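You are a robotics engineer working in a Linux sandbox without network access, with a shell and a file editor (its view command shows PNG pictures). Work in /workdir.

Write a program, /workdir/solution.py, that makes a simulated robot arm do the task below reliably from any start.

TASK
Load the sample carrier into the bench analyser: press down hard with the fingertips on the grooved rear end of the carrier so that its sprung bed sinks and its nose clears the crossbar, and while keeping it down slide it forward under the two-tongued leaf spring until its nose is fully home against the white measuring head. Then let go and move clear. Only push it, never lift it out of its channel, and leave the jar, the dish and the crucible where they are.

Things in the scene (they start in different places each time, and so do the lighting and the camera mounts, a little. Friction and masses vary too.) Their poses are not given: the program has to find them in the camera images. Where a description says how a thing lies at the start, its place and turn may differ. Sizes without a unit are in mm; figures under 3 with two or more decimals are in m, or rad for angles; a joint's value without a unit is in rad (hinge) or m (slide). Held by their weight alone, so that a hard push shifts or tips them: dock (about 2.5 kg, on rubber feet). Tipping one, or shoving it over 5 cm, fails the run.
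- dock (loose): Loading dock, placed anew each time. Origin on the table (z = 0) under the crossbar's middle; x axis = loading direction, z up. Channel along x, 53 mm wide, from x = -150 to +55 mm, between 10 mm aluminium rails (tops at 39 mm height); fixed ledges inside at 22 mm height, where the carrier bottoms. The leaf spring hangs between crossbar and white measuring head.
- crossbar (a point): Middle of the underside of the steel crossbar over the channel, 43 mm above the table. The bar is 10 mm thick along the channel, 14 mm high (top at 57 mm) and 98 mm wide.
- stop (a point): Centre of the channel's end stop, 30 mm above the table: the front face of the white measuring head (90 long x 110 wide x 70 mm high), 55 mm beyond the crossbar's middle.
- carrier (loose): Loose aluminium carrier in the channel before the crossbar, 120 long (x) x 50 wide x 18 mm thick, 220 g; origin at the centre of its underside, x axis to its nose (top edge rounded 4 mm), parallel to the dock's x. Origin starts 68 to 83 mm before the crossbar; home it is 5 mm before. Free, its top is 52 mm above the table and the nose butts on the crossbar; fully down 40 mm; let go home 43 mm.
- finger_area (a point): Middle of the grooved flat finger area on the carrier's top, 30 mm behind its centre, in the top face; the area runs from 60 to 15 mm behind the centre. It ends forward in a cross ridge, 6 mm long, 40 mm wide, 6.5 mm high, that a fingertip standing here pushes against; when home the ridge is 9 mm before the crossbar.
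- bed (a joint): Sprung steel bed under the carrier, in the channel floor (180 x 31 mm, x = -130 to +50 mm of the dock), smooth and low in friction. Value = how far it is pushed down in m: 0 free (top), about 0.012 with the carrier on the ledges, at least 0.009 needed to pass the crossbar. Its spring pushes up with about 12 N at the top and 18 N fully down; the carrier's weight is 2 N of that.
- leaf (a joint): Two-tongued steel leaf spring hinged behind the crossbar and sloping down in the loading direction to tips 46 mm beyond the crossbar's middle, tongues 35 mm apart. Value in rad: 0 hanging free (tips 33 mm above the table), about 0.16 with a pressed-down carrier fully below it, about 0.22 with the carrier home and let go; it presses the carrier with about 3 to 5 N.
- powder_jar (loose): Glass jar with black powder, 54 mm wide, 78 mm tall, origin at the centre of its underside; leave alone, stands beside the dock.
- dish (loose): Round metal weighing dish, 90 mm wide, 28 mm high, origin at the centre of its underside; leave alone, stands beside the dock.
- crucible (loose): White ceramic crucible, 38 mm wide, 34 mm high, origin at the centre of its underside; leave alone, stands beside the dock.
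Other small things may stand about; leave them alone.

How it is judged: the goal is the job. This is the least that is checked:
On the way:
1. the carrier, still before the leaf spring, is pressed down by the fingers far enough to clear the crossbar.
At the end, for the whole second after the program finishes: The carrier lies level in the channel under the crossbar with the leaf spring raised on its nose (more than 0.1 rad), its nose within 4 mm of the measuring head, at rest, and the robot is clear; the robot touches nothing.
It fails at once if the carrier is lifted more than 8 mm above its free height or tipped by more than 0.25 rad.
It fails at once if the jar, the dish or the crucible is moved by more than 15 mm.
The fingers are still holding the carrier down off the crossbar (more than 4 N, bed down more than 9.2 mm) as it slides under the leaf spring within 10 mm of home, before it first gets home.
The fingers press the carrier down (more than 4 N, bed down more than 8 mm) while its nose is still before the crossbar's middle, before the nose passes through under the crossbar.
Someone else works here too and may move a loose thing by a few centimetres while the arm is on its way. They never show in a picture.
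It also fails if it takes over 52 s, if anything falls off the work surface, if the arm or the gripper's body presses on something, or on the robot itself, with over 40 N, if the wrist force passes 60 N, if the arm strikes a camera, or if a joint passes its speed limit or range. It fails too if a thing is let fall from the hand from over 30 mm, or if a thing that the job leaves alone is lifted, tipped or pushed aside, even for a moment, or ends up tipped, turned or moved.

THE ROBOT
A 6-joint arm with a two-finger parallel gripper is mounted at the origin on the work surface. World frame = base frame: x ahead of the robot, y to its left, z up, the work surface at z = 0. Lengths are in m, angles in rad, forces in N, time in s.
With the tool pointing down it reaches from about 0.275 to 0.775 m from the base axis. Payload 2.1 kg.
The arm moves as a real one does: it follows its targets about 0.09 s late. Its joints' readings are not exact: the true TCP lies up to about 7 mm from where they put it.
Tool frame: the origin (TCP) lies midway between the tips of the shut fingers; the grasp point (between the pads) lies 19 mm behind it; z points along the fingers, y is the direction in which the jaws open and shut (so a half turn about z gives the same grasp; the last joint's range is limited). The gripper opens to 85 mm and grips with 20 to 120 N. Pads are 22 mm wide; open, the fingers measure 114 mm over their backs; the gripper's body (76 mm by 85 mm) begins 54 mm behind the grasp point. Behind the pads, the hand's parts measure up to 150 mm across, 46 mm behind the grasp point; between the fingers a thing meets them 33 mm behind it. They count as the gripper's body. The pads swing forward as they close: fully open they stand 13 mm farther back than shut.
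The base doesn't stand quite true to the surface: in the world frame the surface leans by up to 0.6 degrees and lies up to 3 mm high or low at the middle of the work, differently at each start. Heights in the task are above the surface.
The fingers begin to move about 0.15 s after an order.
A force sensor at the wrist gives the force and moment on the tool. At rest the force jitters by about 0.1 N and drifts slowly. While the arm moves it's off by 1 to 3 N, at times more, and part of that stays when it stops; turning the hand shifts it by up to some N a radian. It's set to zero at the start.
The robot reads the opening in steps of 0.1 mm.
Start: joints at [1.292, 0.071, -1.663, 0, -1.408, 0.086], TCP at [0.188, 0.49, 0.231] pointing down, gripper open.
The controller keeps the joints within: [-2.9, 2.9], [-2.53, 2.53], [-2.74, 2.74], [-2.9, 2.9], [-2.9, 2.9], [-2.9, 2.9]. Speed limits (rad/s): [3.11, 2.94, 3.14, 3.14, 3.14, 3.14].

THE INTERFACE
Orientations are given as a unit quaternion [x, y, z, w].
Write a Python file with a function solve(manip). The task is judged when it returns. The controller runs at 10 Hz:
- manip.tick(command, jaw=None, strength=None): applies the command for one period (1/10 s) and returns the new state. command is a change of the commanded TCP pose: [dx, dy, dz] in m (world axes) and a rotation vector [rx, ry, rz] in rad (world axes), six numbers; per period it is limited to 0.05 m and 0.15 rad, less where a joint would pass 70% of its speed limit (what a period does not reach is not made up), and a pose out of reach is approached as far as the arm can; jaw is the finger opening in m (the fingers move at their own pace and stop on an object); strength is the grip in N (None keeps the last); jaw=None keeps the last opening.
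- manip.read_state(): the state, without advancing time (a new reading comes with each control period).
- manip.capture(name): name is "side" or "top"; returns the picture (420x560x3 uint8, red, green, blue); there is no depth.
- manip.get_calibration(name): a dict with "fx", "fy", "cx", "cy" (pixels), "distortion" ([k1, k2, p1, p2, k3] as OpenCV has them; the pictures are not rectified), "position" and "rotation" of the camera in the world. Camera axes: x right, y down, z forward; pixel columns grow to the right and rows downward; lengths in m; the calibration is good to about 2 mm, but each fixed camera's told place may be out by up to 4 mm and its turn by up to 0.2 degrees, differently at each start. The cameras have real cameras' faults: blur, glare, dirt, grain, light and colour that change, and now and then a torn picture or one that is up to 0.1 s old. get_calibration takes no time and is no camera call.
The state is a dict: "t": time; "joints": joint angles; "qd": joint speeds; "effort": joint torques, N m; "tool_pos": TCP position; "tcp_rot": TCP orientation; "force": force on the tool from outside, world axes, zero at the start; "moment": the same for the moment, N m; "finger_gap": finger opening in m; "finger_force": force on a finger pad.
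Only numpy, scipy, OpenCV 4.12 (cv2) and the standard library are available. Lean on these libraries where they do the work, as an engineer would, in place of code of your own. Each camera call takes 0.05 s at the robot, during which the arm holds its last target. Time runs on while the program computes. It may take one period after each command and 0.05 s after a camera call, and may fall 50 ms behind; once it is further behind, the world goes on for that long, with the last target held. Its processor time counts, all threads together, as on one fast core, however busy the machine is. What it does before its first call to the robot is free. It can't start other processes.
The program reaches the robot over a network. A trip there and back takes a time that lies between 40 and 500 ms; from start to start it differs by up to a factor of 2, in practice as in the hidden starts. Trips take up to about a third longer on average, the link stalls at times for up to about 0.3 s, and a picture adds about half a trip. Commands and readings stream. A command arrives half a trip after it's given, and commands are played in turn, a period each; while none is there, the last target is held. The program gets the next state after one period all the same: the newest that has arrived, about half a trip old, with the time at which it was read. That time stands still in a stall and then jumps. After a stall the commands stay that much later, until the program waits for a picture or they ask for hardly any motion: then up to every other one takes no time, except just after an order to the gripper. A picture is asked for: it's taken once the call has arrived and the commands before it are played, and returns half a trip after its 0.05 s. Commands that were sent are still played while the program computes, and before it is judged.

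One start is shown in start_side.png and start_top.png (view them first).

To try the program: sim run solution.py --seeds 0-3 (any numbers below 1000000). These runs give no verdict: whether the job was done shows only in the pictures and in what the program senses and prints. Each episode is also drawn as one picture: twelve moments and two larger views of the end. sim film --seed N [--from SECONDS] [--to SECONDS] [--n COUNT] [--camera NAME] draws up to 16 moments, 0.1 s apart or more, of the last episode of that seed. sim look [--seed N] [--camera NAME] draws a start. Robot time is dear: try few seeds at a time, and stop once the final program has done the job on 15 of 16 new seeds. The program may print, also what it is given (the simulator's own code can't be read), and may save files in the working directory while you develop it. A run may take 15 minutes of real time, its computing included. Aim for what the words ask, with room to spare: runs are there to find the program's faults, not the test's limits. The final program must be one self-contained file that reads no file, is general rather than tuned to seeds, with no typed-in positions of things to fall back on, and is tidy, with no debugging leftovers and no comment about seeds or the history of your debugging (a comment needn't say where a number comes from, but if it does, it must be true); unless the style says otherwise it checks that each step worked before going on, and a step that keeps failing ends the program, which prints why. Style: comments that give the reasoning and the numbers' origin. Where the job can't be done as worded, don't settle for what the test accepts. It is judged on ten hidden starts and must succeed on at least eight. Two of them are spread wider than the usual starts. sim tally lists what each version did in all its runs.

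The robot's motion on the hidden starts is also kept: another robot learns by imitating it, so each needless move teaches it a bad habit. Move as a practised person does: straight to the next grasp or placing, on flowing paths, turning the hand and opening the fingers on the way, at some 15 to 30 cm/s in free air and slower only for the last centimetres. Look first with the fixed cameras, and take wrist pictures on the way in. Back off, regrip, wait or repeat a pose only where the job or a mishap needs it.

View /workdir/start_side.png

View /workdir/start_top.png

```bash
cd /workdir; ls -la; sim --help; nproc; python -V
```

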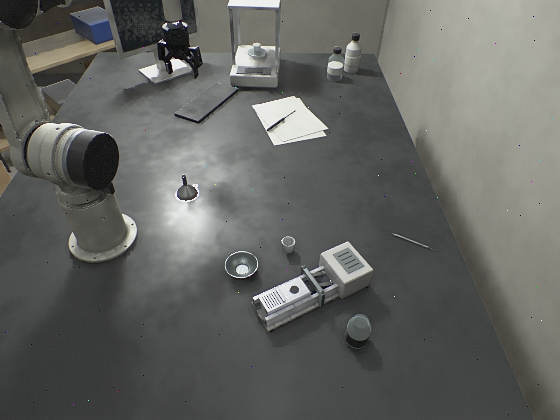

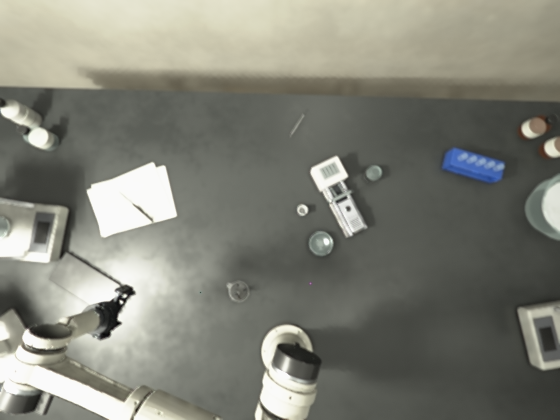

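```text
total 528
drwxr-xr-x  3 agent agent   4096 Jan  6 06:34 .
drwxr-xr-x 23 root  root    4096 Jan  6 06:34 ..
drwxr-xr-x  2 agent agent   4096 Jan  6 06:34 pics
-rw-r--r--  1 agent agent 301758 Jan  1  1970 start_side.png
-rw-r--r--  1 agent agent 223668 Jan  1  1970 start_top.png
usage: sim [-h] {run,look,film,tally} ...

positional arguments:
  {run,look,film,tally}

options:
  -h, --help            show this help message and exit
4
Python 3.13.15
```

```bash
cd /workdir; ls pics; for c in run look film tally; do sim $c --help; done; python -c "
import cv2
a=cv2.imread('start_side.png')[220:360,230:400];b=cv2.imread('start_top.png')[130:270,260:430]
import numpy as np
cv2.imwrite('z.png',cv2.resize(np.hstack([a,b]),None,fx=5,fy=5,interpolation=cv2.INTER_CUBIC))"; pip list 2>/dev/null
```

View /workdir/z.png

```text
usage: sim run [-h] [--seeds SEEDS] [--film] program

positional arguments:
  program

options:
  -h, --help     show this help message and exit
  --seeds SEEDS
  --film
usage: sim look [-h] [--seed SEED] [--camera CAMERA]

options:
  -h, --help       show this help message and exit
  --seed SEED
  --camera CAMERA
usage: sim film [-h] [--seed SEED] [--from START] [--to STOP] [--n N]
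                [--camera CAMERA]

options:
  -h, --help       show this help message and exit
  --seed SEED
  --from START
  --to STOP
  --n N
  --camera CAMERA
usage: sim tally [-h] [program]

positional arguments:
  program

options:
  -h, --help  show this help message and exit
```

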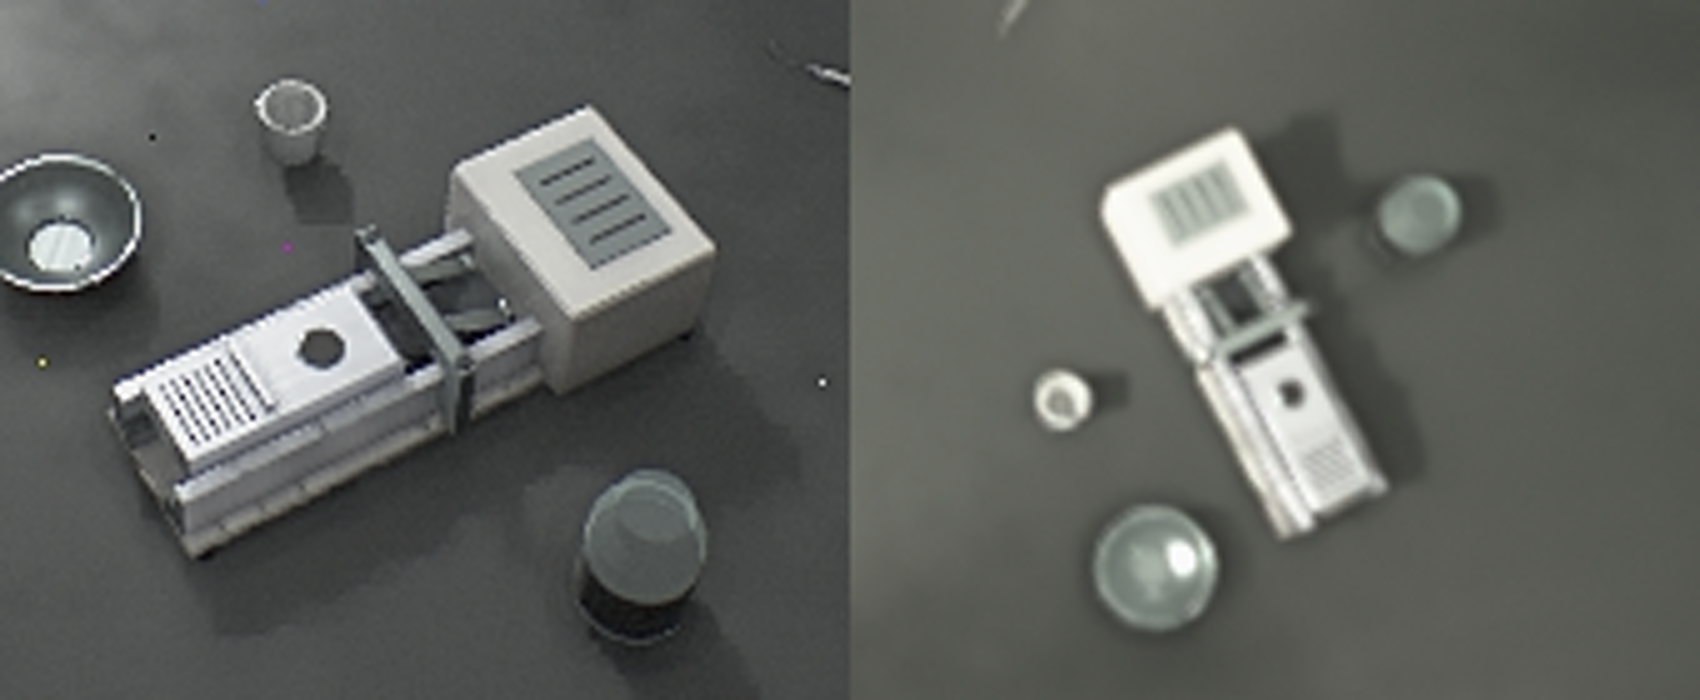

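```bash
cd /workdir; time sim look --seed 0; sim look --seed 1 --camera top; ls -la pics .
```

```text
picture: /workdir/pics/look_1.png
picture: /workdir/pics/look_2.png
.:
total 1364
drwxr-xr-x  3 agent agent   4096 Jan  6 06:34 .
drwxr-xr-x 23 root  root    4096 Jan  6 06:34 ..
drwxr-xr-x  2 agent agent   4096 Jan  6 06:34 pics
-rw-r--r--  1 agent agent 301758 Jan  1  1970 start_side.png
-rw-r--r--  1 agent agent 223668 Jan  1  1970 start_top.png
-rw-r--r--  1 agent agent 852436 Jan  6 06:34 z.png

pics:
total 528
drwxr-xr-x 2 agent agent   4096 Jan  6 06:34 .
drwxr-xr-x 3 agent agent   4096 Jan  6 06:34 ..
-rw-r--r-- 1 agent agent 296928 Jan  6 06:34 look_1.png
-rw-r--r-- 1 agent agent 230394 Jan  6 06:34 look_2.png

real	0m4.488s
user	0m0.045s
sys	0m0.001s
```

```bash
cd /workdir; mkdir -p data; cat > grab.py <<'E'
import numpy as np, pickle, time, os
def solve(manip):
    d={'cal':{n:manip.get_calibration(n) for n in ('side','top')},'st':manip.read_state()}
    d['im']={n:[manip.capture(n) for _ in range(2)] for n in ('side','top')}
    print(d['cal'],d['st'],manip.read_state()['t'])
    k=len(os.listdir('/workdir/data'))
    pickle.dump(d,open('/workdir/data/g%03d_%d.pkl'%(k,os.getpid()),'wb'))
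E
time sim run grab.py --seeds 0-3; ls data pics
```

```bash
cd /workdir; mkdir -p looks; for s in $(seq 0 23); do for c in side top; do p=$(sim look --seed $s --camera $c | awk '{print $2}'); mv $p looks/${c}_$s.png; done; done; python -c "
import cv2,numpy as np
for c in ('side','top'):
    ims=[cv2.imread(f'looks/{c}_{s}.png') for s in range(12)]
    cv2.imwrite(f'm_{c}.png',np.vstack([np.hstack(ims[i*4:i*4+4]) for i in range(3)]))"
```

```text
seed 0: ran (2.5 s)
  peaks (forces smoothed over 0.04 s; joint_speed as a share of its limit): {'wrist_N': 0.02, 'joint_speed': 0.0}
  printed:
    {'side': {'fx': 404.2675, 'fy': 404.39000000000004, 'cx': 282.69666666666666, 'cy': 211.36083333333335, 'distortion': array([ 5.900e-03, -4.444e-02, -1.500e-04, -7.000e-05,  3.001e-02]), 'position': array([ 0.47088167, -0.78034657,  0.86111261]), 'rotation': array([ 0.92160388, -0.02939403,  0.01587568, -0.3866914 ])}, 'top': {'fx': 303.6075, 'fy': 303.6075, 'cx': 281.7341666666667, 'cy': 205.93, 'distortion': array([0., 0., 0., 0., 0.]), 'position': array([0.35570873, 0.02446981, 1.19272813]), 'rotation': array([-0.70292044,  0.70726692, -0.05217257,  0.05435422])}} {'t': 0.0, 'joints': array([ 1.29149739e+00,  7.06292753e-02, -1.66332826e+00,  7.08440219e-05,
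           -1.40770903e+00,  8.64922033e-02]), 'qd': array([ 6.62966600e-04, -4.24285899e-04, -9.96348051e-04, -7.80605264e-04,
           -8.81061465e-04,  5.92395654e-05]), 'effort': array([-7.37218518e-03, -2.78089060e+01,  2.39961630e+01, -7.99121504e-01,
            6.94492414e-03,  6.39108778e-03]), 'tool_pos': array([0.18774859, 0.49025988, 0.23124089]), 'tcp_rot': array([ 8.23923219e-01,  5.66701444e-01, -5.07469115e-05, -3.48346481e-06]), 'force': array([0., 0., 0.]), 'moment': array([-4.76335004e-05, -6.70218568e-04,  4.05422182e-04]), 'finger_force': 0.0, 'finger_gap': 0.085347} 1.1167
seed 1: ran (3.17 s)
  peaks (forces smoothed over 0.04 s; joint_speed as a share of its limit): {'wrist_N': 0.03, 'joint_speed': 0.0}
  printed:
    {'side': {'fx': 404.2675, 'fy': 404.39000000000004, 'cx': 282.69666666666666, 'cy': 211.36083333333335, 'distortion': array([ 5.900e-03, -4.444e-02, -1.500e-04, -7.000e-05,  3.001e-02]), 'position': array([ 0.47751239, -0.76052312,  0.87784897]), 'rotation': array([ 0.92420657, -0.04718232,  0.00429803, -0.37894271])}, 'top': {'fx': 303.6075, 'fy': 303.6075, 'cx': 281.7341666666667, 'cy': 205.93, 'distortion': array([0., 0., 0., 0., 0.]), 'position': array([0.35052213, 0.0415915 , 1.21405615]), 'rotation': array([-0.69793494,  0.71216058, -0.05331753,  0.05358517])}} {'t': 0.0, 'joints': array([ 1.29150461e+00,  7.06317341e-02, -1.66374660e+00,  6.87362849e-05,
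           -1.40771073e+00,  8.65015596e-02]), 'qd': array([-0.00022297, -0.00010467, -0.00137535,  0.00048353,  0.00216584,
            0.00102023]), 'effort': array([-1.89996492e-01, -2.75489599e+01,  2.14456652e+01, -8.11424269e-01,
            4.18676170e-02,  1.49082145e-02]), 'tool_pos': array([0.18769876, 0.49009736, 0.23103118]), 'tcp_rot': array([ 8.23923707e-01,  5.66700681e-01, -2.13143053e-04,  1.31625097e-04]), 'force': array([0., 0., 0.]), 'moment': array([0.00776821, 0.00517851, 0.00292715]), 'finger_force': 0.0, 'finger_gap': 0.085347} 1.7333
seed 2: ran (2.97 s)
  peaks (forces smoothed over 0.04 s; joint_speed as a share of its limit): {'wrist_N': 0.02, 'joint_speed': 0.0}
  printed:
    {'side': {'fx': 404.2675, 'fy': 404.39000000000004, 'cx': 282.69666666666666, 'cy': 211.36083333333335, 'distortion': array([ 5.900e-03, -4.444e-02, -1.500e-04, -7.000e-05,  3.001e-02]), 'position': array([ 0.46439171, -0.76451643,  0.89230633]), 'rotation': array([ 0.92801301, -0.03660271,  0.02046925, -0.37017983])}, 'top': {'fx': 303.6075, 'fy': 303.6075, 'cx': 281.7341666666667, 'cy': 205.93, 'distortion': array([0., 0., 0., 0., 0.]), 'position': array([0.34800827, 0.05040555, 1.21501711]), 'rotation': array([ 0.71067307, -0.69913513,  0.06195377, -0.0481205 ])}} {'t': 0.0, 'joints': array([ 1.29150471e+00,  7.06327867e-02, -1.66374460e+00,  7.00419022e-05,
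           -1.40771116e+00,  8.65046311e-02]), 'qd': array([-0.00031789, -0.00058041,  0.00048998,  0.0005067 ,  0.00183817,
           -0.00106382]), 'effort': array([ 4.04012545e-02, -2.79062600e+01,  2.13854851e+01, -7.95758071e-01,
            2.98757350e-03, -1.14444808e-02]), 'tool_pos': array([0.18769847, 0.49009807, 0.23103155]), 'tcp_rot': array([ 8.23924609e-01,  5.66699370e-01, -2.13353034e-04,  1.30964073e-04]), 'force': array([0., 0., 0.]), 'moment': array([-0.00011925,  0.00112855,  0.00085103]), 'finger_force': 0.0, 'finger_gap': 0.085347} 1.5417
seed 3: ran (2.49 s)
  peaks (forces smoothed over 0.04 s; joint_speed as a share of its limit): {'wrist_N': 0.03, 'joint_speed': 0.0}
  printed:
    {'side': {'fx': 404.2675, 'fy': 404.39000000000004, 'cx': 282.69666666666666, 'cy': 211.36083333333335, 'distortion': array([ 5.900e-03, -4.444e-02, -1.500e-04, -7.000e-05,  3.001e-02]), 'position': array([ 0.44178747, -0.75607908,  0.85734953]), 'rotation': array([ 0.92375545, -0.03207209,  0.02235895, -0.38098206])}, 'top': {'fx': 303.6075, 'fy': 303.6075, 'cx': 281.7341666666667, 'cy': 205.93, 'distortion': array([0., 0., 0., 0., 0.]), 'position': array([0.3513488 , 0.03841746, 1.21316703]), 'rotation': array([ 0.71339252, -0.69749478,  0.04315864, -0.05205267])}} {'t': 0.0, 'joints': array([ 1.29149726e+00,  7.06293918e-02, -1.66374805e+00,  6.71093244e-05,
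           -1.40770327e+00,  8.64997436e-02]), 'qd': array([-0.00056613,  0.00034259, -0.00055522,  0.00086583,  0.00028858,
           -0.00071032]), 'effort': array([ 2.33274542e-01, -2.78710399e+01,  2.13900063e+01, -7.57318827e-01,
            1.44316101e-02, -2.27723637e-03]), 'tool_pos': array([0.1877034 , 0.49009774, 0.23103176]), 'tcp_rot': array([ 8.23925200e-01,  5.66698512e-01, -2.09409160e-04,  1.29588076e-04]), 'force': array([0., 0., 0.]), 'moment': array([-0.00611548,  0.00095785,  0.00466199]), 'finger_force': 0.0, 'finger_gap': 0.085347} 1.1083
4 run
data:
g000_1040.pkl
g001_1038.pkl
g002_1039.pkl
g003_1037.pkl

pics:
look_1.png
look_2.png

real	0m13.323s
user	0m0.045s
sys	0m0.005s
```

View /workdir/m_side.png

View /workdir/m_top.png

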